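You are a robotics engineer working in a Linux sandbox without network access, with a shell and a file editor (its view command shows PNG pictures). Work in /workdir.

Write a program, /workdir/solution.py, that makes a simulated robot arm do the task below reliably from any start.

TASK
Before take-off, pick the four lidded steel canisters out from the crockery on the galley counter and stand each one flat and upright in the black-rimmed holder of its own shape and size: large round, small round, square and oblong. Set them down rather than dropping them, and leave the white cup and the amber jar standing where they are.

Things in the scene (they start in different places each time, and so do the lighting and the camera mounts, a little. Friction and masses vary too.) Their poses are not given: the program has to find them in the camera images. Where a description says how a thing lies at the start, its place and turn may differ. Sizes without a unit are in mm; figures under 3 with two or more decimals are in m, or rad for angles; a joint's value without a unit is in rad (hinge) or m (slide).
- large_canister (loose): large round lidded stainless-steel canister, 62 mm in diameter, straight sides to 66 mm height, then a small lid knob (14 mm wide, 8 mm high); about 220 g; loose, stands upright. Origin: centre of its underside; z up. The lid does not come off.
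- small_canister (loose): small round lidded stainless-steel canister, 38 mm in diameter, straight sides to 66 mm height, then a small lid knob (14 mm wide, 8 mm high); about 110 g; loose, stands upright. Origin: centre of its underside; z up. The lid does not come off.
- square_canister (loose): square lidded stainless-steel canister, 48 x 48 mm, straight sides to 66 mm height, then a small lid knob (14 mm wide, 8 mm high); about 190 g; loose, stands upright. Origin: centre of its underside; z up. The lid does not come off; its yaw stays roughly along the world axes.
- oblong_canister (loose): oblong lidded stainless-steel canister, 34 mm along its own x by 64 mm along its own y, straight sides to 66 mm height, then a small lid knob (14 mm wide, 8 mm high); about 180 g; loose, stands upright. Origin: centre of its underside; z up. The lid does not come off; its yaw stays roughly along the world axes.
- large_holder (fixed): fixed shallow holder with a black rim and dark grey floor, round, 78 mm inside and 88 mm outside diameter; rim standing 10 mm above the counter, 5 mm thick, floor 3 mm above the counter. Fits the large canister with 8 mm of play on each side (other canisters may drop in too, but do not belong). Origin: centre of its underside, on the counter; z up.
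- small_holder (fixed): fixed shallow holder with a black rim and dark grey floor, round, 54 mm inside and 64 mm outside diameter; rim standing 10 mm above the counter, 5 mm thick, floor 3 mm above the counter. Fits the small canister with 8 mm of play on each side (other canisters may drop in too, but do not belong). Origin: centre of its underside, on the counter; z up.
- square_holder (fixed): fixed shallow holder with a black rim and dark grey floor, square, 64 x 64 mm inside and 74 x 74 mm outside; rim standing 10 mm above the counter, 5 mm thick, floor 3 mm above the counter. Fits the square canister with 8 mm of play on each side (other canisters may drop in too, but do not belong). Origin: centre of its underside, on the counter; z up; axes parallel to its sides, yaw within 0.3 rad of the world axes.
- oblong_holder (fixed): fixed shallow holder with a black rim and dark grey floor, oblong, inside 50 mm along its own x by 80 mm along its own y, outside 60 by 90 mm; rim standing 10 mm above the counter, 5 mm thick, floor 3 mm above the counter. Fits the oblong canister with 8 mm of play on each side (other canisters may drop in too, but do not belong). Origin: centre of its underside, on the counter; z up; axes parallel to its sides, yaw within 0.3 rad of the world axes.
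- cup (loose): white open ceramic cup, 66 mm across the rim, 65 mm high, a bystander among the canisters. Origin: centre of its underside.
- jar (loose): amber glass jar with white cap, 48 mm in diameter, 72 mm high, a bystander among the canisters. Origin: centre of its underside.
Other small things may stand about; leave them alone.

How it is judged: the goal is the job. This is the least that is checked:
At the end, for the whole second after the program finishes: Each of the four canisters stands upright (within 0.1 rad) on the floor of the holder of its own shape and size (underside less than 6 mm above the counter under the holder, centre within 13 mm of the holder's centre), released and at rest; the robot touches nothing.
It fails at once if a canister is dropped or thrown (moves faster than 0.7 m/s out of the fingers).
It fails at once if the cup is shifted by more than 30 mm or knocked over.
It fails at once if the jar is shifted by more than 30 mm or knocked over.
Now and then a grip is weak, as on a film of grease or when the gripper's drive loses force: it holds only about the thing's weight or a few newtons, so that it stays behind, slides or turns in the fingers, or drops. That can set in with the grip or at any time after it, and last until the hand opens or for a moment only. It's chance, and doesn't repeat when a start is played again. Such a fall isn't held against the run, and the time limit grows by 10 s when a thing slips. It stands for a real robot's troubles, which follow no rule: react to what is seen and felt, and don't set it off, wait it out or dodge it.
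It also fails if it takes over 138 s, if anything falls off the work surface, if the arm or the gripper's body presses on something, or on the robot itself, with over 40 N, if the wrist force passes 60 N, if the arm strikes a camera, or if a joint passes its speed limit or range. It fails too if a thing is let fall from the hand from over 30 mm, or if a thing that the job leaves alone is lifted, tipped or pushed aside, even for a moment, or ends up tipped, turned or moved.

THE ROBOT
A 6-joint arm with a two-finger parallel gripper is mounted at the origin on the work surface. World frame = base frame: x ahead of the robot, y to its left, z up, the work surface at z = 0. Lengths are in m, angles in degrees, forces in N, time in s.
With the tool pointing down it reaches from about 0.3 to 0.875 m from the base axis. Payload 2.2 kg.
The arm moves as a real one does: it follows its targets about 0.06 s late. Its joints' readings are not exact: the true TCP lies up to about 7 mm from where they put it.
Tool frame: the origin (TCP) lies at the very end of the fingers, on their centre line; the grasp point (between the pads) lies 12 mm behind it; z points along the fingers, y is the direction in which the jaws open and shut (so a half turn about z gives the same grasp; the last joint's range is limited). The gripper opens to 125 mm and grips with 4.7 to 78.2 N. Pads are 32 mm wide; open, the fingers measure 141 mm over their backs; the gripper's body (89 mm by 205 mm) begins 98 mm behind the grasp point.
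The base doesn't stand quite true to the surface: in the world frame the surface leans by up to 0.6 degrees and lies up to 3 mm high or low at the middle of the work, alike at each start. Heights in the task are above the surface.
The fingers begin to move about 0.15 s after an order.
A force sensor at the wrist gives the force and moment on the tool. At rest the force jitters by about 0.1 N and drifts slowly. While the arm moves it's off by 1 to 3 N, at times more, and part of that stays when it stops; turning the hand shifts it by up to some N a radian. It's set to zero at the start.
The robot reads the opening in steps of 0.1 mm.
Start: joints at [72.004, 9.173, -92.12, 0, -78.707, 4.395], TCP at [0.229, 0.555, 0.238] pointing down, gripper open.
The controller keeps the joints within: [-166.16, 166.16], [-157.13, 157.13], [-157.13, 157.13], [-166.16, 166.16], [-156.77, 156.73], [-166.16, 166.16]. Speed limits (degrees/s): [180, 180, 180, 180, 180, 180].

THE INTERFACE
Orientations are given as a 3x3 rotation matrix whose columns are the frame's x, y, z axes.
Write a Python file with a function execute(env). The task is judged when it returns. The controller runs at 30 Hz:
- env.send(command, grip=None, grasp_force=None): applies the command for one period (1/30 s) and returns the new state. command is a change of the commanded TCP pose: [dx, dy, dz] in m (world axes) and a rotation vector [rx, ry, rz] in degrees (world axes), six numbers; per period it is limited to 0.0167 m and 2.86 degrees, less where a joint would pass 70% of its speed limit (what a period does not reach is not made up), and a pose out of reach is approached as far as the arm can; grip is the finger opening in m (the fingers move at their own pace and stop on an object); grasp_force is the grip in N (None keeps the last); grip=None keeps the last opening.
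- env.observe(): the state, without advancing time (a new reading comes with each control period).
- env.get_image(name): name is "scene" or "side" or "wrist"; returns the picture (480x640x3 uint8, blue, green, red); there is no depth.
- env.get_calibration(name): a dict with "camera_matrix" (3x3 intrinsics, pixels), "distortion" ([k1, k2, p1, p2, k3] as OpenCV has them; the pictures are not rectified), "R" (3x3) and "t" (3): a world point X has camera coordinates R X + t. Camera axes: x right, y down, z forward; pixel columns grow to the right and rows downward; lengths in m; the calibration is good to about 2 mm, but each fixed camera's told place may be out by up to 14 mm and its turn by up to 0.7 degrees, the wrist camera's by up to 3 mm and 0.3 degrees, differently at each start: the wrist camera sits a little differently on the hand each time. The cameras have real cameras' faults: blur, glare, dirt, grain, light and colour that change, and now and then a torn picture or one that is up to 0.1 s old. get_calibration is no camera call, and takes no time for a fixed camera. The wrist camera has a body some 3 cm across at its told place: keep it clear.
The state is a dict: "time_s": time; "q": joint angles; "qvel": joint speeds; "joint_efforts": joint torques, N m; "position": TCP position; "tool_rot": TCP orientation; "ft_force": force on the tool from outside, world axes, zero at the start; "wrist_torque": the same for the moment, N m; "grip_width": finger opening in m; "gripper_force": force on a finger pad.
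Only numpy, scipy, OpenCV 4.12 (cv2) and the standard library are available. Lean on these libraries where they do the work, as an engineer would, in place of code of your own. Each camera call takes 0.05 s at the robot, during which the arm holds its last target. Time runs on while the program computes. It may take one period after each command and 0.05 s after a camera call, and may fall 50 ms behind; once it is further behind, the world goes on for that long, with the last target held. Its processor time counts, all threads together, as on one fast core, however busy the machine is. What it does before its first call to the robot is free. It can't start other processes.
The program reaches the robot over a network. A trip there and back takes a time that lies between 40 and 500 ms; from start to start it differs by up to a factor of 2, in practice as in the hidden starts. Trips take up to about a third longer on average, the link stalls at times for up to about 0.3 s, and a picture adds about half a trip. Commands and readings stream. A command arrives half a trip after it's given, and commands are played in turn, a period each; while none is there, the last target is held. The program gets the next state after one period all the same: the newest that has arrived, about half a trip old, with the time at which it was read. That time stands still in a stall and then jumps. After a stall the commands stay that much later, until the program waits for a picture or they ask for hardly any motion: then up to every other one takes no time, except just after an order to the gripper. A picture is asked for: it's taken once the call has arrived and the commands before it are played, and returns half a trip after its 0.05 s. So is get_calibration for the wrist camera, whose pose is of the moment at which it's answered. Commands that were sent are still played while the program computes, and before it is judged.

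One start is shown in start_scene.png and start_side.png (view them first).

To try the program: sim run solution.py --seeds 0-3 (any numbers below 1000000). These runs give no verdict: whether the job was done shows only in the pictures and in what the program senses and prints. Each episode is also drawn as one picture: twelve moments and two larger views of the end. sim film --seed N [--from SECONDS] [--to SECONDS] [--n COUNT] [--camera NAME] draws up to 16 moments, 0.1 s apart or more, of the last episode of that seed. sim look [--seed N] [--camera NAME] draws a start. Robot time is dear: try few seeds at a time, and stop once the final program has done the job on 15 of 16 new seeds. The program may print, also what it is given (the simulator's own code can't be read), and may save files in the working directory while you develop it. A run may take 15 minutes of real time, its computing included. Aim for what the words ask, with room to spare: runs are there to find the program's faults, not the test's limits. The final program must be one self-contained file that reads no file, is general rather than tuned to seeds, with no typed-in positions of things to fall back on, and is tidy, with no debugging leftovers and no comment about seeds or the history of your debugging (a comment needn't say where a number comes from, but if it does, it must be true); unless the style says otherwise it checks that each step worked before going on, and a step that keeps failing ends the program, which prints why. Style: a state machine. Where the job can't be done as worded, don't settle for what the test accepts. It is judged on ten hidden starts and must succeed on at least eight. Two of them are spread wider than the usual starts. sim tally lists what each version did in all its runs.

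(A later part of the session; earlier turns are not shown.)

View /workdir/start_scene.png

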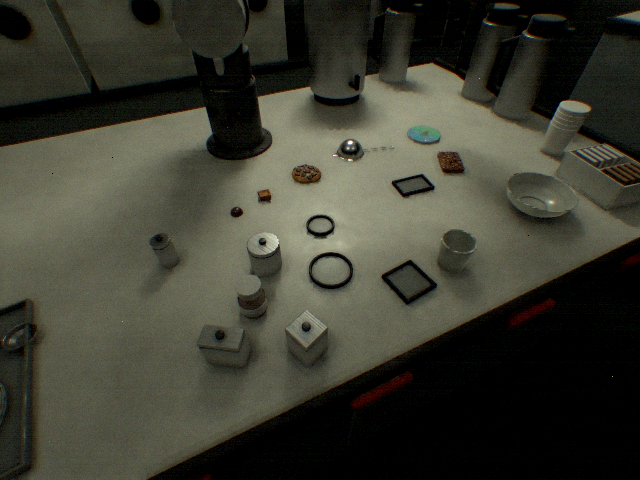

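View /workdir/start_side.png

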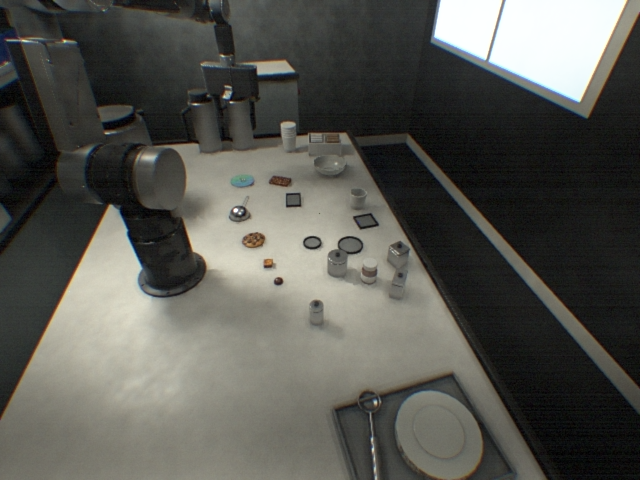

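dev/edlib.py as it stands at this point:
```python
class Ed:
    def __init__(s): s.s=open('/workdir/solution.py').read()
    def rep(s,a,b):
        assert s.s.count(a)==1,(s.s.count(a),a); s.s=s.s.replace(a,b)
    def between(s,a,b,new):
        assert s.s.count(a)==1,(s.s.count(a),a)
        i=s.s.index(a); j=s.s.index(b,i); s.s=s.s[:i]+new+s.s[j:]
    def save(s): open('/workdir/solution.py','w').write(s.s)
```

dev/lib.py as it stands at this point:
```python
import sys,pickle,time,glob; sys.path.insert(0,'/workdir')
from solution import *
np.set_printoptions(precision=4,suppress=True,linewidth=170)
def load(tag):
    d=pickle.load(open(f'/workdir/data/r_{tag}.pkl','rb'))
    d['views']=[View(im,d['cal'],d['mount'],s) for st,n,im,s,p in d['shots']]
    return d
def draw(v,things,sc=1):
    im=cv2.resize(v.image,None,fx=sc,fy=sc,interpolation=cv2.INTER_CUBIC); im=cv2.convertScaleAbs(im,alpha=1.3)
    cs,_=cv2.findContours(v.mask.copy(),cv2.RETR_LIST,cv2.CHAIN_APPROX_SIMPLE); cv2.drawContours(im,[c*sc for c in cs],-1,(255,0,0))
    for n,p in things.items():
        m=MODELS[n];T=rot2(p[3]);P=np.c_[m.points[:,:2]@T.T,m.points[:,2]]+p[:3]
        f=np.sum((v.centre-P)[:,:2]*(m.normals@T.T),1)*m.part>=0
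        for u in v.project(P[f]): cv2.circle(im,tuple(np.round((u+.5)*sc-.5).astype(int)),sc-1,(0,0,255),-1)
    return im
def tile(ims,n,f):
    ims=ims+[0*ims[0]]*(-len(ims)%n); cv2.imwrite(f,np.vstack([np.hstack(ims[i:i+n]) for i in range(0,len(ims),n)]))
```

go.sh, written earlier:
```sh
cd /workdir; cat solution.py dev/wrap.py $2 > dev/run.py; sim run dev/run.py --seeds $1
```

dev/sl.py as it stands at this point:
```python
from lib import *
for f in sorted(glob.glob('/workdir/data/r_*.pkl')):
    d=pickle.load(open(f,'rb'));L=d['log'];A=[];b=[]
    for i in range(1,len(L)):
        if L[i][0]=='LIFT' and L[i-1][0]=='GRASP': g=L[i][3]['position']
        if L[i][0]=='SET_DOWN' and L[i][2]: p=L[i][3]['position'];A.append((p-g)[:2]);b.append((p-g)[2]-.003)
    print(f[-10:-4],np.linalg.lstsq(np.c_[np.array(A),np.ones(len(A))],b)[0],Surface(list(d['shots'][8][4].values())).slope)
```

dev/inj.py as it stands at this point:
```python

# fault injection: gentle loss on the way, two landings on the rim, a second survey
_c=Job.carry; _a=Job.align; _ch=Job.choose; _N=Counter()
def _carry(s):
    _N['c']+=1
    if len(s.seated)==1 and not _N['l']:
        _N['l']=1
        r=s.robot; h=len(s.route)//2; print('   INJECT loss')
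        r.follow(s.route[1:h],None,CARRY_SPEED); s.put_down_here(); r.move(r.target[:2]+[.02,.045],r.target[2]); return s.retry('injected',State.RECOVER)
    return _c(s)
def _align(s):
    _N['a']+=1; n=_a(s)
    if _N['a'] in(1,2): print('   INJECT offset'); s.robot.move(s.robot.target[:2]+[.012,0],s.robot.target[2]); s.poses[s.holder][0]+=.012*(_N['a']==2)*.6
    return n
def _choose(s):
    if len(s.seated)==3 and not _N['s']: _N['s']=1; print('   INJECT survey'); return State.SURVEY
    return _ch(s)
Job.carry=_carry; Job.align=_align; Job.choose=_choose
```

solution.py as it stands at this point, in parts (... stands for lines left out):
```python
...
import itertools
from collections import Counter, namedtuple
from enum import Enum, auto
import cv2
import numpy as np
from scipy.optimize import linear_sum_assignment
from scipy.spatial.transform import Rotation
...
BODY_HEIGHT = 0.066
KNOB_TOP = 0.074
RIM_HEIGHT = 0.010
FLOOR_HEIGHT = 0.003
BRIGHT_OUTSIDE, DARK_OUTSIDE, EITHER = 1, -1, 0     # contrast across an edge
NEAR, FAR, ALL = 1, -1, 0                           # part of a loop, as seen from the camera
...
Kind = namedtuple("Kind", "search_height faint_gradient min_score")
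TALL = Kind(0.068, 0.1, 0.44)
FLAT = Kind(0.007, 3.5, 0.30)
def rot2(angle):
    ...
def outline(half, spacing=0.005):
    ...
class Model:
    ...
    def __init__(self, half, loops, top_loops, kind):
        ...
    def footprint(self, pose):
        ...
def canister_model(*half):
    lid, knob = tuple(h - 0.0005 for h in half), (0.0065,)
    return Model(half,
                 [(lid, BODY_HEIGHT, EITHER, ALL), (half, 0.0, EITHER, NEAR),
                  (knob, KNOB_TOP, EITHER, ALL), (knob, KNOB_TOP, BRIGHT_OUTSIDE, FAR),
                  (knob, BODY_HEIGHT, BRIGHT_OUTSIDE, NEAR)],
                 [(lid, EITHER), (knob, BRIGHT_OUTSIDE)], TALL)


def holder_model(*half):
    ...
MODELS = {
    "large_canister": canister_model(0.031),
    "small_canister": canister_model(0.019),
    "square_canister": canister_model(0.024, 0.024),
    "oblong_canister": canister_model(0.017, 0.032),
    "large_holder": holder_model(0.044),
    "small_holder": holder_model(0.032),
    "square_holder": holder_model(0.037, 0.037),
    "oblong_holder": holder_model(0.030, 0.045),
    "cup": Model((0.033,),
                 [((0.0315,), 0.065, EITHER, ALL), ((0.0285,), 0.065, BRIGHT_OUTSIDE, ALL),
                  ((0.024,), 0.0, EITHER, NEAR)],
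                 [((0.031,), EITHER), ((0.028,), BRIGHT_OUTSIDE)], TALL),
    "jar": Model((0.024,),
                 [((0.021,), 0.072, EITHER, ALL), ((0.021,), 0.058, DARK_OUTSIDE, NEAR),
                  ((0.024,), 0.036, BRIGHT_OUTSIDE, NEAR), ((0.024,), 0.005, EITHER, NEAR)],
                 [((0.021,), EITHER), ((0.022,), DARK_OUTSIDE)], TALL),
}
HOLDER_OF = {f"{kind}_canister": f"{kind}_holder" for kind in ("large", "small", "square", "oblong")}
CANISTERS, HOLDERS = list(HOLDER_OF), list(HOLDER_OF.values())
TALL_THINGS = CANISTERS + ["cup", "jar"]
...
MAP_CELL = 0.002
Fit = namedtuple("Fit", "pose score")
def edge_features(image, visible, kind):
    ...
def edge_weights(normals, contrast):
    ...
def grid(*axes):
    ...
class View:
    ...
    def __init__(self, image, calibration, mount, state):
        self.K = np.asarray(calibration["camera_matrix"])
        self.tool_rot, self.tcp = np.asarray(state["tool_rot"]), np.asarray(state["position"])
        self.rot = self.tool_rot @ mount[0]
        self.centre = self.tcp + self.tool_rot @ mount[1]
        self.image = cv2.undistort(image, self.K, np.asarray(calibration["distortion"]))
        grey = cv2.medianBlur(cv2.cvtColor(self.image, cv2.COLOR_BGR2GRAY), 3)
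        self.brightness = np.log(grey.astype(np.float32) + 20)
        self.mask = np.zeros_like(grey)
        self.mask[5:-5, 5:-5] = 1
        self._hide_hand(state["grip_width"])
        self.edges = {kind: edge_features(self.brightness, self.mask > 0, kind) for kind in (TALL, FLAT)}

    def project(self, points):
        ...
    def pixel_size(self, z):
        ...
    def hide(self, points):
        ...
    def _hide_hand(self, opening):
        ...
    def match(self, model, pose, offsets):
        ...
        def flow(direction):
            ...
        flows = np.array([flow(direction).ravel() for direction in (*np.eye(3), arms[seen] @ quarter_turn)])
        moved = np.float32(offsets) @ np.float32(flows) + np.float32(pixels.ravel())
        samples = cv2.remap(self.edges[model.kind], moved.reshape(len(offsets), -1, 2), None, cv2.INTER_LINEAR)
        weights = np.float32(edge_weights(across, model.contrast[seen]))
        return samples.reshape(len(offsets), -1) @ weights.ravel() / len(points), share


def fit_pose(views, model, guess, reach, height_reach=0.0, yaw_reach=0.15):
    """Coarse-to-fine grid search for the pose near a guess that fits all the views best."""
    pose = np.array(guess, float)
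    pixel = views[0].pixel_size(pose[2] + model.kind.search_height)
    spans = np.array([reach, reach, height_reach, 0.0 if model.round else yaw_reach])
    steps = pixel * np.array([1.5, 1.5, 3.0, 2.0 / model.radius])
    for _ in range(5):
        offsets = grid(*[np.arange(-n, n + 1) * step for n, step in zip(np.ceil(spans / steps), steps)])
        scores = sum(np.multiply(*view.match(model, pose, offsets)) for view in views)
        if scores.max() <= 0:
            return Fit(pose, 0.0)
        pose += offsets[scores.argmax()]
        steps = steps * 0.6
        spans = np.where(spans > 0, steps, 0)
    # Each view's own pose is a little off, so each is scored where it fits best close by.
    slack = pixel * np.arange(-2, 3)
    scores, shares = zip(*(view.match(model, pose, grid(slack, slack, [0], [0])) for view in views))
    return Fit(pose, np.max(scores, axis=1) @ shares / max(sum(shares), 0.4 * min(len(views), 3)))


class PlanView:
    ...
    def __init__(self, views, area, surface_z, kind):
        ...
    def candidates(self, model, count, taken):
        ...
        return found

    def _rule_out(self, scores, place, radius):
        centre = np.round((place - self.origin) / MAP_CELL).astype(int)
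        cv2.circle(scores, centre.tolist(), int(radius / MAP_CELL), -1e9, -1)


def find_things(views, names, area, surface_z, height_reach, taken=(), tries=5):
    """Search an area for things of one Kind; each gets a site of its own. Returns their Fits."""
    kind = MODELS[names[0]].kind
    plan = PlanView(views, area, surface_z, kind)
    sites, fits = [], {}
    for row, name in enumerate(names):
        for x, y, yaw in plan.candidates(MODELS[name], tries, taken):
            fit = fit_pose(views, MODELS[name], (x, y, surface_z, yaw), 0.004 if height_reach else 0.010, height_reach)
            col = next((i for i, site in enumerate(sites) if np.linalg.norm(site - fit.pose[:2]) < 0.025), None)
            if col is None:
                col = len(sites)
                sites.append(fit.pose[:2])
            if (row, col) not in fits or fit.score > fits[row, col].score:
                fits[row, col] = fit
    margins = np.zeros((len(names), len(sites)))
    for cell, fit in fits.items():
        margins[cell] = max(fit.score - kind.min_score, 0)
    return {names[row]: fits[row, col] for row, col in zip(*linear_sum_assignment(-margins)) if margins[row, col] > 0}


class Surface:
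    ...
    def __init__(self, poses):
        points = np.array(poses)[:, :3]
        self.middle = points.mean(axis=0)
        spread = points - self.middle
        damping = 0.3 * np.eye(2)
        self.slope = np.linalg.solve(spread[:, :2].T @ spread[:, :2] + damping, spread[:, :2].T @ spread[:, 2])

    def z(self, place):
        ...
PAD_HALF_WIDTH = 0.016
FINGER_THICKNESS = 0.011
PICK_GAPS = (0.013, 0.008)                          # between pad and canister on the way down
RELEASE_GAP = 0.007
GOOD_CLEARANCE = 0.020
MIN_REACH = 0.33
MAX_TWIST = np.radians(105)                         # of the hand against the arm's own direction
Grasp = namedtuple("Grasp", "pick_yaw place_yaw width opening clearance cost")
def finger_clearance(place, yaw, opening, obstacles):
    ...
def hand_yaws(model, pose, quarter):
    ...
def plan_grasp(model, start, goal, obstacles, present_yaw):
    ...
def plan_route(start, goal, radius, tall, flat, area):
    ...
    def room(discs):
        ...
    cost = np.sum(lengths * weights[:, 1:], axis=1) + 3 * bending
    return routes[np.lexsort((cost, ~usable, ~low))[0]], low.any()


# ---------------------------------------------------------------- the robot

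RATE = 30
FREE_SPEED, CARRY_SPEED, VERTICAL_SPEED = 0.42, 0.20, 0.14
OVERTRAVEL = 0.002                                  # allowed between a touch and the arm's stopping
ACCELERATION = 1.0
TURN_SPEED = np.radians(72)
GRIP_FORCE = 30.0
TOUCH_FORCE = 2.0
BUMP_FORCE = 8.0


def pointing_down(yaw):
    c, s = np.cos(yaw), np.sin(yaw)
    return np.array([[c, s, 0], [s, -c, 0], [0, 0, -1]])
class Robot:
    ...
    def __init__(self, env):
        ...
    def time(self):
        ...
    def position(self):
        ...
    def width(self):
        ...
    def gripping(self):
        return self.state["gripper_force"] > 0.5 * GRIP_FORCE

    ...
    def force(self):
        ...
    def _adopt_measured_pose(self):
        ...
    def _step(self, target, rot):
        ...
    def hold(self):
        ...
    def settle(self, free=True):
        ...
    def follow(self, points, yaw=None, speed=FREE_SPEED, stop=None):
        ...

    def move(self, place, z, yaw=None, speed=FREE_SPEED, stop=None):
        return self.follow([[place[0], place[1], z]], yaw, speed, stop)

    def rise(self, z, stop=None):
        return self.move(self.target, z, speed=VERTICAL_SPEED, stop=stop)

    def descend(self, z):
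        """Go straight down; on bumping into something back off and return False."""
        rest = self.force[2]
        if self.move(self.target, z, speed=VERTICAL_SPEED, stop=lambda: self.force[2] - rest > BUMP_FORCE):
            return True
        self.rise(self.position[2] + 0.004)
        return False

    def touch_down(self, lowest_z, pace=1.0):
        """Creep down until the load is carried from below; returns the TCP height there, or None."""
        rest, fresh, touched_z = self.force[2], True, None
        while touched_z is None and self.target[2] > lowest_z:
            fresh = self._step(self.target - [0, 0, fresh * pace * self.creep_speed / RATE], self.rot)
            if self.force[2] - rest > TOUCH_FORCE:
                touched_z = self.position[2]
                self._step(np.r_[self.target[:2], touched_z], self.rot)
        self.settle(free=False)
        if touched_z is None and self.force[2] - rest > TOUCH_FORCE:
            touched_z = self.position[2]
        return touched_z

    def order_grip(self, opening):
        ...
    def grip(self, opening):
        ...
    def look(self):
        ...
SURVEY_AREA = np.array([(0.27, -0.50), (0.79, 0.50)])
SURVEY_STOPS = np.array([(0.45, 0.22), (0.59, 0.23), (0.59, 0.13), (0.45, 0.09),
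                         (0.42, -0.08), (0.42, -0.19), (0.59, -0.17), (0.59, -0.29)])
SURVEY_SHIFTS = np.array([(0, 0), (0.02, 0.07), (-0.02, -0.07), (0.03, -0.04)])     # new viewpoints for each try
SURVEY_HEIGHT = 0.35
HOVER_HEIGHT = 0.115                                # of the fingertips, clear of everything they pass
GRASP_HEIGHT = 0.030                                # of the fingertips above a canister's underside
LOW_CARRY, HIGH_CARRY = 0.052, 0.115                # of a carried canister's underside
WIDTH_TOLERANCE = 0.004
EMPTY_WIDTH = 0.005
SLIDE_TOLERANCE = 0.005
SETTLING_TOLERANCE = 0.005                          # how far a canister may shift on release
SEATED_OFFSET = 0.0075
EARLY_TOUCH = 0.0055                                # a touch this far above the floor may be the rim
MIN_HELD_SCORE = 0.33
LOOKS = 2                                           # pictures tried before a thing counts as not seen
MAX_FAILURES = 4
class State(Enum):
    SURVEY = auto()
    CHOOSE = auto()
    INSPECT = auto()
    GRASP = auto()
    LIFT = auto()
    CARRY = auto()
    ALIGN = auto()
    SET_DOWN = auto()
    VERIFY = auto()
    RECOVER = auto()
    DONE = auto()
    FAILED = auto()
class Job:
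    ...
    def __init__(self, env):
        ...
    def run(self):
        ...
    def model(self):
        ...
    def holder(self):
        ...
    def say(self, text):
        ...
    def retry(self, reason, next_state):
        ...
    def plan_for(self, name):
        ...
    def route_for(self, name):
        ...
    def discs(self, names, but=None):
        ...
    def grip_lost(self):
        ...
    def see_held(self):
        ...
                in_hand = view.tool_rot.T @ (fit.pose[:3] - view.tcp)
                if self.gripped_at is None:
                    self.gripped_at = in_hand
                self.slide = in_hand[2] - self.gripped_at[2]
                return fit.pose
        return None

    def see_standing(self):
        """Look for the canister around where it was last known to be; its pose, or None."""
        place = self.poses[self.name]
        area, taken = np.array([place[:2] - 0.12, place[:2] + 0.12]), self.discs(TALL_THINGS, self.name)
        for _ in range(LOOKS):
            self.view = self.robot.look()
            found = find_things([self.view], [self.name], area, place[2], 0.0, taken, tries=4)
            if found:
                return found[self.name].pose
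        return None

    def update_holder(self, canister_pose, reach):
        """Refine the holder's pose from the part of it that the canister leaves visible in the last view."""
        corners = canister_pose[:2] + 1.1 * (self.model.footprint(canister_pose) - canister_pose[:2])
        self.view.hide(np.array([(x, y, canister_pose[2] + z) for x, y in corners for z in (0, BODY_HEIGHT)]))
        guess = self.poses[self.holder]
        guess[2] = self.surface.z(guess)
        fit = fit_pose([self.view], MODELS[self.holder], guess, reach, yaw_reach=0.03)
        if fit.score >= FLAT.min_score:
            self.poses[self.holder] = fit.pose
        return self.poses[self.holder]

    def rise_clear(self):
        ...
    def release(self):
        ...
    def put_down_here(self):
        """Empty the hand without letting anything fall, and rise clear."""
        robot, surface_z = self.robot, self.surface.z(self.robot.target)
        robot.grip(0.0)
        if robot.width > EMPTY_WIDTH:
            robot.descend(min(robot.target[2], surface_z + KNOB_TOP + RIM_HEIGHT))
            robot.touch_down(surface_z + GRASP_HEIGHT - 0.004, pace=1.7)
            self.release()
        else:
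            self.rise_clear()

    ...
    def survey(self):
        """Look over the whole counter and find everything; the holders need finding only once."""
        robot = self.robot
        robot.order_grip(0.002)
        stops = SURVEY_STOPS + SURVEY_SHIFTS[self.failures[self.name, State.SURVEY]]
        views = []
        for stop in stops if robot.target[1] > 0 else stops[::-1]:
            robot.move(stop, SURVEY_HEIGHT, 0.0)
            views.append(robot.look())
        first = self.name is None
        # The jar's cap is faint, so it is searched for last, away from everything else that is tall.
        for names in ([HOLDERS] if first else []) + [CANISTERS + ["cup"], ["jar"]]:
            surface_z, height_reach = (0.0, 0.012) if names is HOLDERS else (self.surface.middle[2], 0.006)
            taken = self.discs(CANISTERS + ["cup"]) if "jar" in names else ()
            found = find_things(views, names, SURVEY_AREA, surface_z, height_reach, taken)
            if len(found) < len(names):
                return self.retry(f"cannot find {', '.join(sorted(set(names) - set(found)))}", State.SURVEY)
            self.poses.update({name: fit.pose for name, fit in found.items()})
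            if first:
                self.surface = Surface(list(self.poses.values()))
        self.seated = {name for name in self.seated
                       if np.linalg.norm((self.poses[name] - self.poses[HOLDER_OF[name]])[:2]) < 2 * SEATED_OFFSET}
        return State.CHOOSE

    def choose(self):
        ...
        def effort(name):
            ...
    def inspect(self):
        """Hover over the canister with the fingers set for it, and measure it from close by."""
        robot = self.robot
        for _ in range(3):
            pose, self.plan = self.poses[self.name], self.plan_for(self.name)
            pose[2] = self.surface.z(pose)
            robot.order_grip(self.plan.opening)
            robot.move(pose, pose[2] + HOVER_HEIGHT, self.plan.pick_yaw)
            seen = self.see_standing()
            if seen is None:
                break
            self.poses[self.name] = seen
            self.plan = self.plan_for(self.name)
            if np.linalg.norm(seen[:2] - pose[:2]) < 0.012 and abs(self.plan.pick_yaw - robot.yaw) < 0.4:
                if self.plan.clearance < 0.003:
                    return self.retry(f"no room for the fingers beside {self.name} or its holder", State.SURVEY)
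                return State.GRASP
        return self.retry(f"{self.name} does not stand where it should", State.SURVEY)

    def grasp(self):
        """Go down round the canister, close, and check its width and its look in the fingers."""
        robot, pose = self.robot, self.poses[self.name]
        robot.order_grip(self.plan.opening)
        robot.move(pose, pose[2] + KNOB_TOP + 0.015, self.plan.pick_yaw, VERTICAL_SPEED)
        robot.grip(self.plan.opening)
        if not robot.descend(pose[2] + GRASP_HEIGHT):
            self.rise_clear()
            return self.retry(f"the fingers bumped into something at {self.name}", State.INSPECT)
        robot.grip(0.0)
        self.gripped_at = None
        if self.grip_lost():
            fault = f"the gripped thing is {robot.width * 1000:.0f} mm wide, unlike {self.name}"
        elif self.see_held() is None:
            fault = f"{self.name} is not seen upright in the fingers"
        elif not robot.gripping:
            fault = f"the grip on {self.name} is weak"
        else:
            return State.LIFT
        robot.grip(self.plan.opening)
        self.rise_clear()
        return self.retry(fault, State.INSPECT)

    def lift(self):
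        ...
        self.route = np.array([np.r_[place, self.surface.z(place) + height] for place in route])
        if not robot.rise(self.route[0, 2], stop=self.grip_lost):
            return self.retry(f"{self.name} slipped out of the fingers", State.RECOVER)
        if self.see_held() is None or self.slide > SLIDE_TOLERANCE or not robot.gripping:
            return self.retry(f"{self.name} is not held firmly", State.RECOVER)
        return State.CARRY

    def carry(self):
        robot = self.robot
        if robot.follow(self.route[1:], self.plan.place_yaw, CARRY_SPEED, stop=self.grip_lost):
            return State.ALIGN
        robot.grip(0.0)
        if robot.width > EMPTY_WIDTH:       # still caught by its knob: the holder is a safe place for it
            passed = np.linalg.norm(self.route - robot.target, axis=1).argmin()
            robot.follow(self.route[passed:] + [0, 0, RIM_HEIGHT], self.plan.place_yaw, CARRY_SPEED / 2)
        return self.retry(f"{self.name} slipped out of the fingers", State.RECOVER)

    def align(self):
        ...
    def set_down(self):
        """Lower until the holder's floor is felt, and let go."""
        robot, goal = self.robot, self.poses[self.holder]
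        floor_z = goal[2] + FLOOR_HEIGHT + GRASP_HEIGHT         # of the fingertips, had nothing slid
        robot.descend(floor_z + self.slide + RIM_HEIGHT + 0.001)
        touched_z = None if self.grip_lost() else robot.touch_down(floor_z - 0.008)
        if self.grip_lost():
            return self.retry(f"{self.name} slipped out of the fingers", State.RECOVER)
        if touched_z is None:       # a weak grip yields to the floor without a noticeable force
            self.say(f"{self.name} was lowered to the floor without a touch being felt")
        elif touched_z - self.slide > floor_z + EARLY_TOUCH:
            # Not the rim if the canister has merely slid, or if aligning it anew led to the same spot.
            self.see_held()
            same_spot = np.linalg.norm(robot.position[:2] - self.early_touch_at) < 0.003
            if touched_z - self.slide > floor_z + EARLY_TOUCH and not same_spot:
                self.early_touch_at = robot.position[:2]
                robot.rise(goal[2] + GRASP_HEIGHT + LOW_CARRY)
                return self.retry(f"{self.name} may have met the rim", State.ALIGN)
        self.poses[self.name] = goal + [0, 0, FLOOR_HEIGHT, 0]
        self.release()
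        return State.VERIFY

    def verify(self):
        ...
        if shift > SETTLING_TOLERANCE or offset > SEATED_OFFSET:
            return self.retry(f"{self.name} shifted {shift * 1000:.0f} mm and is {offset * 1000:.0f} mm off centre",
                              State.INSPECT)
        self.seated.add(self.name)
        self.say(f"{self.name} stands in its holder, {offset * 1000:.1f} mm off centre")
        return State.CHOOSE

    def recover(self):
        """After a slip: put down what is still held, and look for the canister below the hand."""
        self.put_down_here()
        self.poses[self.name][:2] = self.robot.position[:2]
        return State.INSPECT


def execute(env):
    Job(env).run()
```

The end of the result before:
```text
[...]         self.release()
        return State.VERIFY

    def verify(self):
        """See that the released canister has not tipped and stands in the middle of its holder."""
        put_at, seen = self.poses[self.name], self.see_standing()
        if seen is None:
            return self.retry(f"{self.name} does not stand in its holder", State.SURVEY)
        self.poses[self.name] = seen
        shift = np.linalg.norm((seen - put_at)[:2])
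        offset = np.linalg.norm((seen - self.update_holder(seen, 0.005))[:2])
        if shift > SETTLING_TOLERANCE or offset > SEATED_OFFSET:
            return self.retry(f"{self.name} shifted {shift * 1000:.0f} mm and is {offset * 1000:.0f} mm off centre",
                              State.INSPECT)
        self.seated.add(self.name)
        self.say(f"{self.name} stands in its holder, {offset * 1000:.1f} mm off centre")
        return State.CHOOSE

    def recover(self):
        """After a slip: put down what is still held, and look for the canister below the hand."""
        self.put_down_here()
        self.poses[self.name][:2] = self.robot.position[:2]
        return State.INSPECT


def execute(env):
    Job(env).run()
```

```bash
cd /workdir; cat > dev/ed8.py <<'E'
from edlib import *
e=Ed()
e.between("    def descend(self, z):","    def touch_down",'''    def descend(self, z, speed, stop=lambda: False):
        """Go straight down; on bumping into something, or on stop(), back off and return False."""
        rest = self.force[2]
        if self.move(self.target, z, speed=speed, stop=lambda: self.force[2] - rest > BUMP_FORCE or stop()):
            return True
        self.rise(self.position[2] + 0.004)
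        return False

''')
e.rep("FREE_SPEED, CARRY_SPEED, VERTICAL_SPEED = 0.42, 0.20, 0.14","FREE_SPEED, CARRY_SPEED, SHORT_MOVE_SPEED = 0.42, 0.20, 0.14\nAPPROACH_SPEED, LOWERING_SPEED = 0.10, 0.06")
e.s=e.s.replace("VERTICAL_SPEED","SHORT_MOVE_SPEED")
e.rep("surface_z + KNOB_TOP + RIM_HEIGHT))","surface_z + KNOB_TOP + RIM_HEIGHT), LOWERING_SPEED)")
e.rep("robot.descend(pose[2] + GRASP_HEIGHT)","robot.descend(pose[2] + GRASP_HEIGHT, APPROACH_SPEED)")
e.rep("RIM_HEIGHT + 0.001)","RIM_HEIGHT + 0.001, LOWERING_SPEED, self.grip_lost)")
e.rep("surface_z, height_reach, taken=(), tries=5):","surface_z, reach, height_reach, taken, tries):")
e.rep("0.004 if height_reach else 0.010, height_reach","reach, height_reach")
e.rep("place[2], 0.0, taken, tries=4)","place[2], 0.010, 0.0, taken, tries=4)")
e.rep("surface_z, height_reach, taken)","surface_z, 0.004, height_reach, taken, tries=5)")
e.rep("self.image = cv2.undistort","image = cv2.undistort")
e.rep("cv2.cvtColor(self.image,","cv2.cvtColor(image,")
e.rep("    def carry(self):\n",'    def carry(self):\n        """Follow the route to the holder, watching the finger opening."""\n')
e.rep("        damping = 0.3 * np.eye(2)\n","        damping = 0.3 * np.eye(2)       # the heights are noisy, so the slope is drawn towards level\n")
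e.save()
l=open('dev/lib.py').read()
l=l.replace("    return d\n","    for v,s in zip(d['views'],d['shots']): v.image=cv2.undistort(s[2],v.K,d['cal']['distortion'])\n    return d\n");open('dev/lib.py','w').write(l)
E
PYTHONPATH=dev python3 dev/ed8.py; sed -n '462,560p' solution.py; awk 'length>120' solution.py; for c in $(grep -oE '\b[A-Z][A-Z_]{3,}\b' solution.py | sort | uniq -c | awk '$1==1{print $2}'); do echo once $c; done; sim run solution.py --seeds 100-107
```

```text
            if self.hold():
                waited = self.time - start - self.trip
                arrived = waited > (0.1 if np.linalg.norm(self.position - self.target) < 0.002 else 0.5)
                still = still + 1 if arrived and np.abs(self.state["qvel"]).max() < 1.0 else 0
        if free:
            self._adopt_measured_pose()

    def follow(self, points, yaw=None, speed=FREE_SPEED, stop=None):
        """Run a minimum-jerk move through the points and settle. False if stop() cut it short."""
        points = np.vstack([self.target, points])
        distance = np.r_[0, np.cumsum(np.linalg.norm(np.diff(points, axis=0), axis=1) + 1e-9)]
        start_yaw, turn = self.yaw, 0.0 if yaw is None else yaw - self.yaw
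        duration = max(1.875 * distance[-1] / speed, np.sqrt(5.8 * distance[-1] / ACCELERATION),
                       1.875 * abs(turn) / TURN_SPEED, 0.3)
        t = np.linspace(0, 1, int(duration * RATE) + 2)[1:]
        for share in t ** 3 * (10 - 15 * t + 6 * t * t):
            self.yaw = start_yaw + share * turn
            self._step(np.array([np.interp(share * distance[-1], distance, axis) for axis in points.T]),
                       pointing_down(self.yaw))
            if stop and stop():
                self.settle(free=False)
                return False
        self.settle()
        return not (stop and stop())

    def move(self, place, z, yaw=None, speed=FREE_SPEED, stop=None):
        return self.follow([[place[0], place[1], z]], yaw, speed, stop)

    def rise(self, z, stop=None):
        return self.move(self.target, z, speed=SHORT_MOVE_SPEED, stop=stop)

    def descend(self, z, speed, stop=lambda: False):
        """Go straight down; on bumping into something, or on stop(), back off and return False."""
        rest = self.force[2]
        if self.move(self.target, z, speed=speed, stop=lambda: self.force[2] - rest > BUMP_FORCE or stop()):
            return True
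        self.rise(self.position[2] + 0.004)
        return False

    def touch_down(self, lowest_z, pace=1.0):
        """Creep down until the load is carried from below; returns the TCP height there, or None."""
        rest, fresh, touched_z = self.force[2], True, None
        while touched_z is None and self.target[2] > lowest_z:
            fresh = self._step(self.target - [0, 0, fresh * pace * self.creep_speed / RATE], self.rot)
            if self.force[2] - rest > TOUCH_FORCE:
                touched_z = self.position[2]
                self._step(np.r_[self.target[:2], touched_z], self.rot)
        self.settle(free=False)
        if touched_z is None and self.force[2] - rest > TOUCH_FORCE:
            touched_z = self.position[2]
        return touched_z

    def order_grip(self, opening):
        self.state = self.env.send(np.zeros(6), grip=opening, grasp_force=GRIP_FORCE)

    def grip(self, opening):
        """Move the fingers and wait until they have arrived or stopped on something."""
        self.order_grip(opening)
        start, widths = self.time, []
        while self.time < start + self.trip + 2.5:
            if self.hold():
                widths.append(self.width)
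                stopped = len(widths) >= 5 and np.ptp(widths[-5:]) < 0.0003
                blocked = (opening < self.width and self.gripping) or self.time > start + self.trip + 0.9
                if abs(self.width - opening) < 0.001 or (stopped and blocked):
                    return

    def look(self):
        """A wrist view; the arm must be at rest."""
        image = self.env.get_image("wrist")
        if self.mount is None:
            self.calibration = self.env.get_calibration("wrist")
            state = self.env.observe()
            to_tool, to_world = np.transpose(state["tool_rot"]), np.transpose(self.calibration["R"])
            self.mount = to_tool @ to_world, to_tool @ (-to_world @ self.calibration["t"] - state["position"])
        self.state = self.env.observe()
        return View(image, self.calibration, self.mount, self.state)


# ---------------------------------------------------------------- the job

SURVEY_AREA = np.array([(0.27, -0.50), (0.79, 0.50)])
SURVEY_STOPS = np.array([(0.45, 0.22), (0.59, 0.23), (0.59, 0.13), (0.45, 0.09),
                         (0.42, -0.08), (0.42, -0.19), (0.59, -0.17), (0.59, -0.29)])
SURVEY_SHIFTS = np.array([(0, 0), (0.02, 0.07), (-0.02, -0.07), (0.03, -0.04)])     # new viewpoints for each try
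SURVEY_HEIGHT = 0.35
HOVER_HEIGHT = 0.115                                # of the fingertips, clear of everything they pass
GRASP_HEIGHT = 0.030                                # of the fingertips above a canister's underside
LOW_CARRY, HIGH_CARRY = 0.052, 0.115                # of a carried canister's underside
WIDTH_TOLERANCE = 0.004
EMPTY_WIDTH = 0.005
SLIDE_TOLERANCE = 0.005
SETTLING_TOLERANCE = 0.005                          # how far a canister may shift on release
SEATED_OFFSET = 0.0075
EARLY_TOUCH = 0.0055                                # a touch this far above the floor may be the rim
MIN_HELD_SCORE = 0.33
LOOKS = 2                                           # pictures tried before a thing counts as not seen
MAX_FAILURES = 4

once BORDER_CONSTANT
seed 100: ran (121.41 s, 6.35 s of it while the program computed)
  peaks (forces smoothed over 0.04 s; joint_speed as a share of its limit): {'wrist_N': 9.6, 'joint_speed': 0.35}
  printed:
    [  30.4 s] small_canister stands in its holder, 1.5 mm off centre
    [  33.6 s] INSPECT failed: large_canister does not stand where it should
    [  64.8 s] square_canister stands in its holder, 1.2 mm off centre
    [  79.8 s] oblong_canister stands in its holder, 1.6 mm off centre
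    [  84.2 s] INSPECT failed: large_canister does not stand where it should
    [ 102.1 s] INSPECT failed: large_canister does not stand where it should
    [ 120.0 s] INSPECT failed: large_canister does not stand where it should
    [ 120.0 s] giving up: INSPECT failed 4 times
seed 101: ran (76.58 s, 2.54 s of it while the program computed)
  peaks (forces smoothed over 0.04 s; joint_speed as a share of its limit): {'wrist_N': 10.88, 'joint_speed': 0.26}
  printed:
    [  31.0 s] oblong_canister stands in its holder, 0.8 mm off centre
    [  45.6 s] small_canister stands in its holder, 1.5 mm off centre
    [  60.2 s] large_canister stands in its holder, 1.1 mm off centre
    [  75.1 s] square_canister stands in its holder, 0.5 mm off centre
    [  75.1 s] all four canisters stand in their holders
seed 102: ran (78.84 s, 2.86 s of it while the program computed)
  peaks (forces smoothed over 0.04 s; joint_speed as a share of its limit): {'wrist_N': 9.9, 'joint_speed': 0.7}
  printed:
    [  31.6 s] small_canister stands in its holder, 0.4 mm off centre
    [  45.1 s] large_canister stands in its holder, 1.4 mm off centre
    [  60.1 s] square_canister stands in its holder, 1.3 mm off centre
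    [  77.4 s] oblong_canister stands in its holder, 1.2 mm off centre
    [  77.4 s] all four canisters stand in their holders
seed 103: ran (80.34 s, 2.8 s of it while the program computed)
  peaks (forces smoothed over 0.04 s; joint_speed as a share of its limit): {'wrist_N': 8.67, 'joint_speed': 0.46}
  printed:
    [  22.4 s] CARRY failed: large_canister slipped out of the fingers
    [  36.3 s] large_canister stands in its holder, 1.2 mm off centre
    [  51.0 s] small_canister stands in its holder, 0.9 mm off centre
    [  64.7 s] square_canister stands in its holder, 1.9 mm off centre
    [  78.9 s] oblong_canister stands in its holder, 2.1 mm off centre
    [  78.9 s] all four canisters stand in their holders
seed 104: ran (72.02 s, 2.83 s of it while the program computed)
  peaks (forces smoothed over 0.04 s; joint_speed as a share of its limit): {'wrist_N': 10.93, 'joint_speed': 0.31}
  printed:
    [  28.3 s] square_canister stands in its holder, 0.5 mm off centre
    [  41.3 s] large_canister stands in its holder, 1.1 mm off centre
    [  56.5 s] small_canister stands in its holder, 0.6 mm off centre
    [  70.5 s] oblong_canister stands in its holder, 0.7 mm off centre
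    [  70.5 s] all four canisters stand in their holders
seed 105: ran (83.31 s, 2.59 s of it while the program computed)
  peaks (forces smoothed over 0.04 s; joint_speed as a share of its limit): {'wrist_N': 11.84, 'joint_speed': 0.29}
  printed:
    [  22.2 s] GRASP failed: the grip on large_canister is weak
    [  34.9 s] large_canister stands in its holder, 2.2 mm off centre
    [  48.5 s] square_canister stands in its holder, 0.6 mm off centre
    [  64.1 s] small_canister stands in its holder, 0.4 mm off centre
    [  81.8 s] oblong_canister stands in its holder, 0.5 mm off centre
    [  81.8 s] all four canisters stand in their holders
seed 106: ran (84.03 s, 2.84 s of it while the program computed)
  peaks (forces smoothed over 0.04 s; joint_speed as a share of its limit): {'wrist_N': 8.62, 'joint_speed': 0.39}
  printed:
    [  28.7 s] square_canister stands in its holder, 0.8 mm off centre
    [  44.0 s] small_canister stands in its holder, 1.2 mm off centre
    [  51.1 s] GRASP failed: the grip on large_canister is weak
    [  63.5 s] large_canister stands in its holder, 1.0 mm off centre
    [  82.6 s] oblong_canister stands in its holder, 0.8 mm off centre
    [  82.6 s] all four canisters stand in their holders
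seed 107: ran (86.84 s, 2.57 s of it while the program computed)
  peaks (forces smoothed over 0.04 s; joint_speed as a share of its limit): {'wrist_N': 9.88, 'joint_speed': 0.62}
  printed:
    [  32.2 s] small_canister stands in its holder, 1.4 mm off centre
    [  46.2 s] square_canister stands in its holder, 1.5 mm off centre
    [  53.2 s] GRASP failed: the grip on large_canister is weak
    [  67.7 s] large_canister stands in its holder, 1.0 mm off centre
    [  85.4 s] oblong_canister stands in its holder, 1.0 mm off centre
    [  85.4 s] all four canisters stand in their holders
seed 100 drawn, picture: /workdir/pics/film_37_100.png
seed 101 drawn, picture: /workdir/pics/film_37_101.png
seed 102 drawn, picture: /workdir/pics/film_37_102.png
seed 103 drawn, picture: /workdir/pics/film_37_103.png
seed 104 drawn, picture: /workdir/pics/film_37_104.png
seed 105 drawn, picture: /workdir/pics/film_37_105.png
seed 106 drawn, picture: /workdir/pics/film_37_106.png
seed 107 drawn, picture: /workdir/pics/film_37_107.png
8 run
```

```bash
cd /workdir; cat > dev/stop.py <<'E'

MAX_FAILURES=1
E
sh dev/go.sh 100 dev/stop.py | sed 's/array//'; cd dev; python3 - <<'E'
from lib import *
for f in sorted(glob.glob('/workdir/data/r_*.pkl')):
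    d=pickle.load(open(f,'rb'));o=[]
    for st,c,k,s in d['log']:
        if st in('LIFT','CARRY','ALIGN') and s['gripper_force']<25 and s['grip_width']>.03: o.append((st,round(s['time_s'],1),round(s['gripper_force'],1),round(s['grip_width']*1e3)))
    g=[round(s['gripper_force']) for st,n,_,s,p in d['shots'] if st=='GRASP']
    print(f[-10:-4],g,len(o),o[:1],o[-1:])
E
```

View /workdir/pics/film_37_100.png

```text
seed 100: ran (34.95 s, 2.17 s of it while the program computed)
  peaks (forces smoothed over 0.04 s; joint_speed as a share of its limit): {'wrist_N': 4.57, 'joint_speed': 0.35}
  printed:
         find {'lader': '570 -290 -8.1 0.00 s0.58', 'smder': '571 -134 -5.0 0.00 s0.66', 'sqder': '425 369 -0.6 0.21 s0.71', 'obder': '462 220 -2.4 2.98 s0.64'}
         find {'later': '469 -225 -5.3 0.00 s0.70', 'smter': '421 -110 -2.9 0.00 s0.66', 'sqter': '679 -48 -2.8 1.39 s0.62', 'obter': '677 184 -3.6 0.45 s0.67', 'cucup': '570 27 -2.4 0.00 s0.76'}
         find {'jajar': '627 286 -4.1 0.00 s0.68'}
         find {'smter': '419 -109 -4.1 0.00 s0.50'}
         held (([ 1.4, -1.1, 30. ]), '0.52') w37.4 z26 clr50
         held (([ 1.4, -1.1, 30.2]), '0.51') w37.4 z78 clr50
         held (([ 1.4, -1.1, 30.4]), '0.47') w37.4 z77 clr50
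         holder moved [-1.1 -0.1  0. ] score 0.36 share 0.48
         touch above lowest 8.2 [-0.1 -0.1 -0.4]
         find {'smter': '569 -135 -1.4 0.00 s0.49'}
         holder moved [-0.4 -0.1  0. ] score 0.41 share 0.63
    [  30.3 s] small_canister stands in its holder, 0.5 mm off centre
         find {'later': '565 -276 -4.6 0.00 s0.53'}
         find {}
         find {}
    [  33.6 s] INSPECT failed: large_canister does not stand where it should
    [  33.6 s] giving up: INSPECT failed 1 times
    saved 144836 trip 0.117
seed 100 drawn, picture: /workdir/pics/film_38_100.png
1 run
005ab1 [30, 30, 30, 30] 0 [] []
144836 [30] 0 [] []
1a8fee [30, 30, 30, 30] 0 [] []
269e52 [30, 30, 30, 30, 30, 30] 74 [('CARRY', 61.3, 0.0, 64)] [('CARRY', 63.7, 0.0, 76)]
41c7f3 [] 0 [] []
75e431 [30, 30, 30, 30] 0 [] []
82c179 [30, 30, 30, 30, 6, 30] 21 [('LIFT', 73.2, 16.0, 64)] [('LIFT', 84.9, 0.0, 45)]
85d1a0 [30] 7 [('CARRY', 21.9, 0.0, 38)] [('CARRY', 22.1, 0.0, 30)]
92e17c [30, 30, 30, 30] 0 [] []
951295 [] 47 [('LIFT', 56.2, 0.0, 41)] [('LIFT', 57.8, 0.0, 52)]
9c40ef [30, 26, 30, 30] 0 [] []
a0d837 [30] 10 [('CARRY', 26.1, 0.0, 62)] [('CARRY', 26.4, 0.0, 31)]
a4de18 [30, 30, 30, 30] 0 [] []
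a7a912 [30, 30, 30, 30] 0 [] []
b3fea5 [] 47 [('LIFT', 61.2, 0.0, 39)] [('LIFT', 62.8, 0.0, 52)]
bc1b44 [30] 0 [] []
c69565 [] 0 [] []
d5b936 [30, 30, 30, 30] 0 [] []
d64b29 [30, 30, 30, 30] 0 [] []
dee9a7 [30, 29, 30, 30, 30, 30] 2 [('CARRY', 82.7, 21.4, 62)] [('CARRY', 82.7, 19.1, 62)]
ed7081 [30, 30, 30, 30] 0 [] []
efcd04 [] 62 [('LIFT', 17.0, 9.9, 64)] [('LIFT', 49.7, 0.0, 78)]
f05bf5 [30, 15, 30, 15] 212 [('LIFT', 32.2, 15.0, 38)] [('LIFT', 61.6, 14.7, 34)]
f5affc [30, 30, 30, 30] 0 [] []
```

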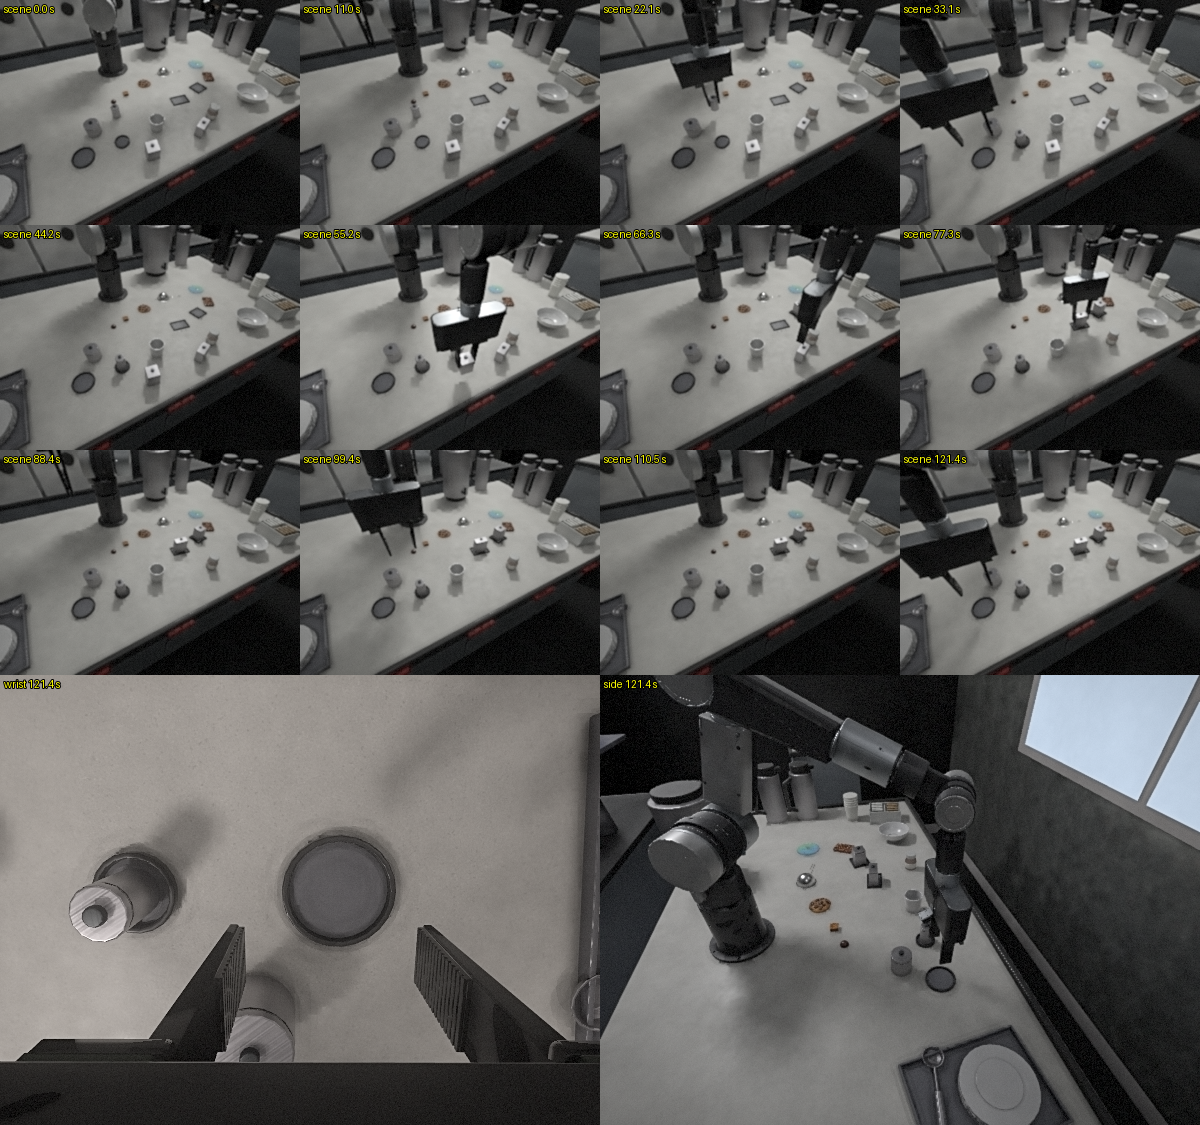

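```bash
cd /workdir/dev; cat > t10.py <<'E'
from lib import *
def can(half,f,kr=.0065):
    lid,knob=tuple(f(h) for h in half),(kr,)
    return Model(half,[(lid,.066,0,0),(half,0,0,1),(knob,.074,0,0),(knob,.074,1,-1),(knob,.066,1,1)],[(lid,0),(knob,1)],TALL)
S=[]
for f in sorted(glob.glob('/workdir/data/r_*.pkl')):
    t=f[-10:-4]
    if t in('951295','b3fea5','efcd04','41c7f3','c69565','85d1a0','a0d837','bc1b44'): continue
    d=load(t);seen=set()
    for (st,n,_,s,p),v in zip(d['shots'],d['views']):
        if st in('INSPECT','VERIFY') and (st,n) not in seen: seen.add((st,n));S.append((t,st,n,p[n],v))
for name,f in dict(a=lambda h:h-.0005,b=lambda h:h-.001,c=lambda h:h*.965,d=lambda h:h*.975-.0004).items():
    sc=np.array([fit_pose([v],can(MODELS[n].half,f),p,.009,0,.15).score for t,st,n,p,v in S]);N=np.array([s[2] for s in S])
    print(name,[(n[:2],np.percentile(sc[N==n],[0,10,50]).round(2).tolist()) for n in CANISTERS],[(S[i][:3],round(sc[i],2)) for i in np.argsort(sc)[:2]])
E
python3 t10.py
```

```text
a [('la', [0.49, 0.53, 0.62]), ('sm', [0.49, 0.57, 0.66]), ('sq', [0.54, 0.61, 0.65]), ('ob', [0.51, 0.56, 0.67])] [(('144836', 'INSPECT', 'large_canister'), np.float64(0.49)), (('144836', 'VERIFY', 'small_canister'), np.float64(0.49))]
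b [('la', [0.51, 0.56, 0.66]), ('sm', [0.5, 0.58, 0.66]), ('sq', [0.56, 0.61, 0.67]), ('ob', [0.54, 0.57, 0.68])] [(('144836', 'INSPECT', 'small_canister'), np.float64(0.5)), (('144836', 'INSPECT', 'large_canister'), np.float64(0.51))]
c [('la', [0.51, 0.57, 0.66]), ('sm', [0.5, 0.58, 0.66]), ('sq', [0.55, 0.62, 0.66]), ('ob', [0.51, 0.55, 0.66])] [(('144836', 'VERIFY', 'small_canister'), np.float64(0.5)), (('144836', 'INSPECT', 'small_canister'), np.float64(0.51))]
d [('la', [0.51, 0.57, 0.65]), ('sm', [0.5, 0.58, 0.66]), ('sq', [0.56, 0.61, 0.67]), ('ob', [0.53, 0.56, 0.67])] [(('144836', 'INSPECT', 'small_canister'), np.float64(0.5)), (('144836', 'INSPECT', 'large_canister'), np.float64(0.51))]
```

```bash
cd /workdir; cat > dev/ed9.py <<'E'
from edlib import *
e=Ed()
e.rep("tuple(h - 0.0005 for h in half)","tuple(h - 0.001 for h in half)")
e.rep('self.state["gripper_force"] > 0.5 * GRIP_FORCE','self.state["gripper_force"] > 0.6 * GRIP_FORCE')
e.between("    def see_standing","    def update_holder",'''    def see_standing(self):
        """Look for the canister at the place where it is believed to stand; its pose, or None."""
        for _ in range(LOOKS):
            self.view = self.robot.look()
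            fit = fit_pose([self.view], self.model, self.poses[self.name], 0.013, 0.0, 0.2)
            if fit.score >= MIN_STANDING_SCORE:
                return fit.pose
        return None

''')
e.rep("MIN_HELD_SCORE = 0.33\n","MIN_HELD_SCORE, MIN_STANDING_SCORE = 0.33, 0.40\n")
e.rep("< 0.012 and abs(","< 0.010 and abs(")
e.between("    def recover(self):","\n\ndef execute",'''    def recover(self):
        """After a slip: put down what is still held, and search for the canister below the hand."""
        robot = self.robot
        self.put_down_here()
        robot.grip(FULL_OPENING)
        here = robot.position[:2]
        found = find_things([robot.look()], [self.name], np.array([here - 0.12, here + 0.12]), self.surface.z(here),
                            0.010, 0.0, self.discs(TALL_THINGS, self.name), tries=4)
        if not found:
            return self.retry(f"{self.name} does not stand below the hand", State.SURVEY)
        self.poses[self.name] = found[self.name].pose
        return State.INSPECT
''')
e.rep("GRIP_FORCE = 30.0\n","FULL_OPENING = 0.125\nGRIP_FORCE = 30.0\n")
e.save()
E
PYTHONPATH=dev python3 dev/ed9.py; cd dev; python3 - <<'E'
from lib import *
for t,sts in(('bc1b44',('VERIFY',)),('144836',('INSPECT',)),('85d1a0',('INSPECT',)),('a0d837',('INSPECT',)),('269e52',('VERIFY',))):
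    d=load(t)
    for (st,n,_,s,p),v in zip(d['shots'],d['views']):
        if st in sts: t0=time.process_time();f=fit_pose([v],MODELS[n],p[n],.013,0,.2);print(t,st,n,round(s['time_s']),round(f.score,2),((f.pose-p[n])*1e3).round(),round(time.process_time()-t0,2))
E
cd ..; cat > dev/inj2.py <<'E'

_c=Job.carry; _N=Counter()
def _carry(s):
    if len(s.seated)==1 and not _N['l']:
        _N['l']=1; r=s.robot; h=len(s.route)//2; print('   INJECT loss')
        r.follow(s.route[1:h],None,CARRY_SPEED); s.put_down_here(); r.grip(0.0); r.move(r.target[:2]+[.02,.045],r.target[2]); return s.retry('injected',State.RECOVER)
    return _c(s)
Job.carry=_carry
E
sh dev/go.sh 100 dev/inj2.py | grep -v "held\|holder moved"
```

```text
bc1b44 VERIFY small_canister 32 0.22 [9. 1. 0. 0.] 0.0
bc1b44 VERIFY small_canister 32 0.23 [9. 1. 0. 0.] 0.0
144836 INSPECT small_canister 18 0.5 [-2.  1.  0.  0.] 0.0
144836 INSPECT large_canister 32 0.51 [-0.  0.  0.  0.] 0.0
144836 INSPECT large_canister 33 0.33 [14. -5.  0.  0.] 0.0
144836 INSPECT large_canister 34 0.33 [14. -5.  0.  0.] 0.0
85d1a0 INSPECT small_canister 17 0.59 [-1. -0.  0.  0.] 0.0
85d1a0 INSPECT small_canister 24 0.16 [11. 11.  0.  0.] 0.0
85d1a0 INSPECT small_canister 24 0.16 [11. 11.  0.  0.] 0.0
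a0d837 INSPECT large_canister 18 0.64 [-0.  1.  0.  0.] 0.0
a0d837 INSPECT large_canister 29 0.06 [-13. -14.   0.   0.] 0.0
a0d837 INSPECT large_canister 29 0.05 [-14. -14.   0.   0.] 0.0
269e52 VERIFY square_canister 36 0.56 [ -8.  -4.   0. -17.] 0.04
269e52 VERIFY square_canister 47 0.57 [-0. -0.  0.  7.] 0.05
269e52 VERIFY large_canister 79 0.63 [-1.  1.  0.  0.] 0.01
269e52 VERIFY small_canister 93 0.67 [-1. -1.  0.  0.] 0.0
269e52 VERIFY oblong_canister 119 0.63 [-1. -0.  0.  5.] 0.05
seed 100: ran (99.25 s, 2.48 s of it while the program computed)
  peaks (forces smoothed over 0.04 s; joint_speed as a share of its limit): {'wrist_N': 11.94, 'joint_speed': 0.34}
  printed:
         find {'lader': '570 -290 -8.1 0.00 s0.58', 'smder': '571 -134 -5.0 0.00 s0.66', 'sqder': '425 369 -0.6 0.21 s0.71', 'obder': '462 220 -2.4 2.98 s0.64'}
         find {'later': '469 -225 -4.9 0.00 s0.71', 'smter': '420 -110 -2.9 0.00 s0.66', 'sqter': '679 -48 -2.8 1.39 s0.63', 'obter': '677 184 -2.1 0.45 s0.68', 'cucup': '570 27 -2.4 0.00 s0.76'}
         find {'jajar': '627 286 -3.8 0.00 s0.68'}
    [  23.2 s] GRASP failed: the grip on small_canister is weak
         touch above lowest 8.2 [-1.6  0.1  4.7]
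    [  36.6 s] small_canister stands in its holder, 1.2 mm off centre
       INJECT loss
         touch above lowest 14.5 [-0.8 -0.4  2.4]
    [  51.0 s] CARRY failed: injected
         find {'later': '505 -251 -4.5 0.00 s0.48'}
         touch above lowest 8.1 [0.1 0.6 2.3]
    [  65.7 s] large_canister stands in its holder, 2.6 mm off centre
         touch above lowest 9.8 [-1.4 -0.4  3.4]
    [  82.9 s] square_canister stands in its holder, 1.1 mm off centre
         touch above lowest 10.1 [-2.3 -0.1  5. ]
    [  97.8 s] oblong_canister stands in its holder, 1.0 mm off centre
    [  97.8 s] all four canisters stand in their holders
    saved f5dc20 trip 0.117
seed 100 drawn, picture: /workdir/pics/film_39_100.png
1 run
```

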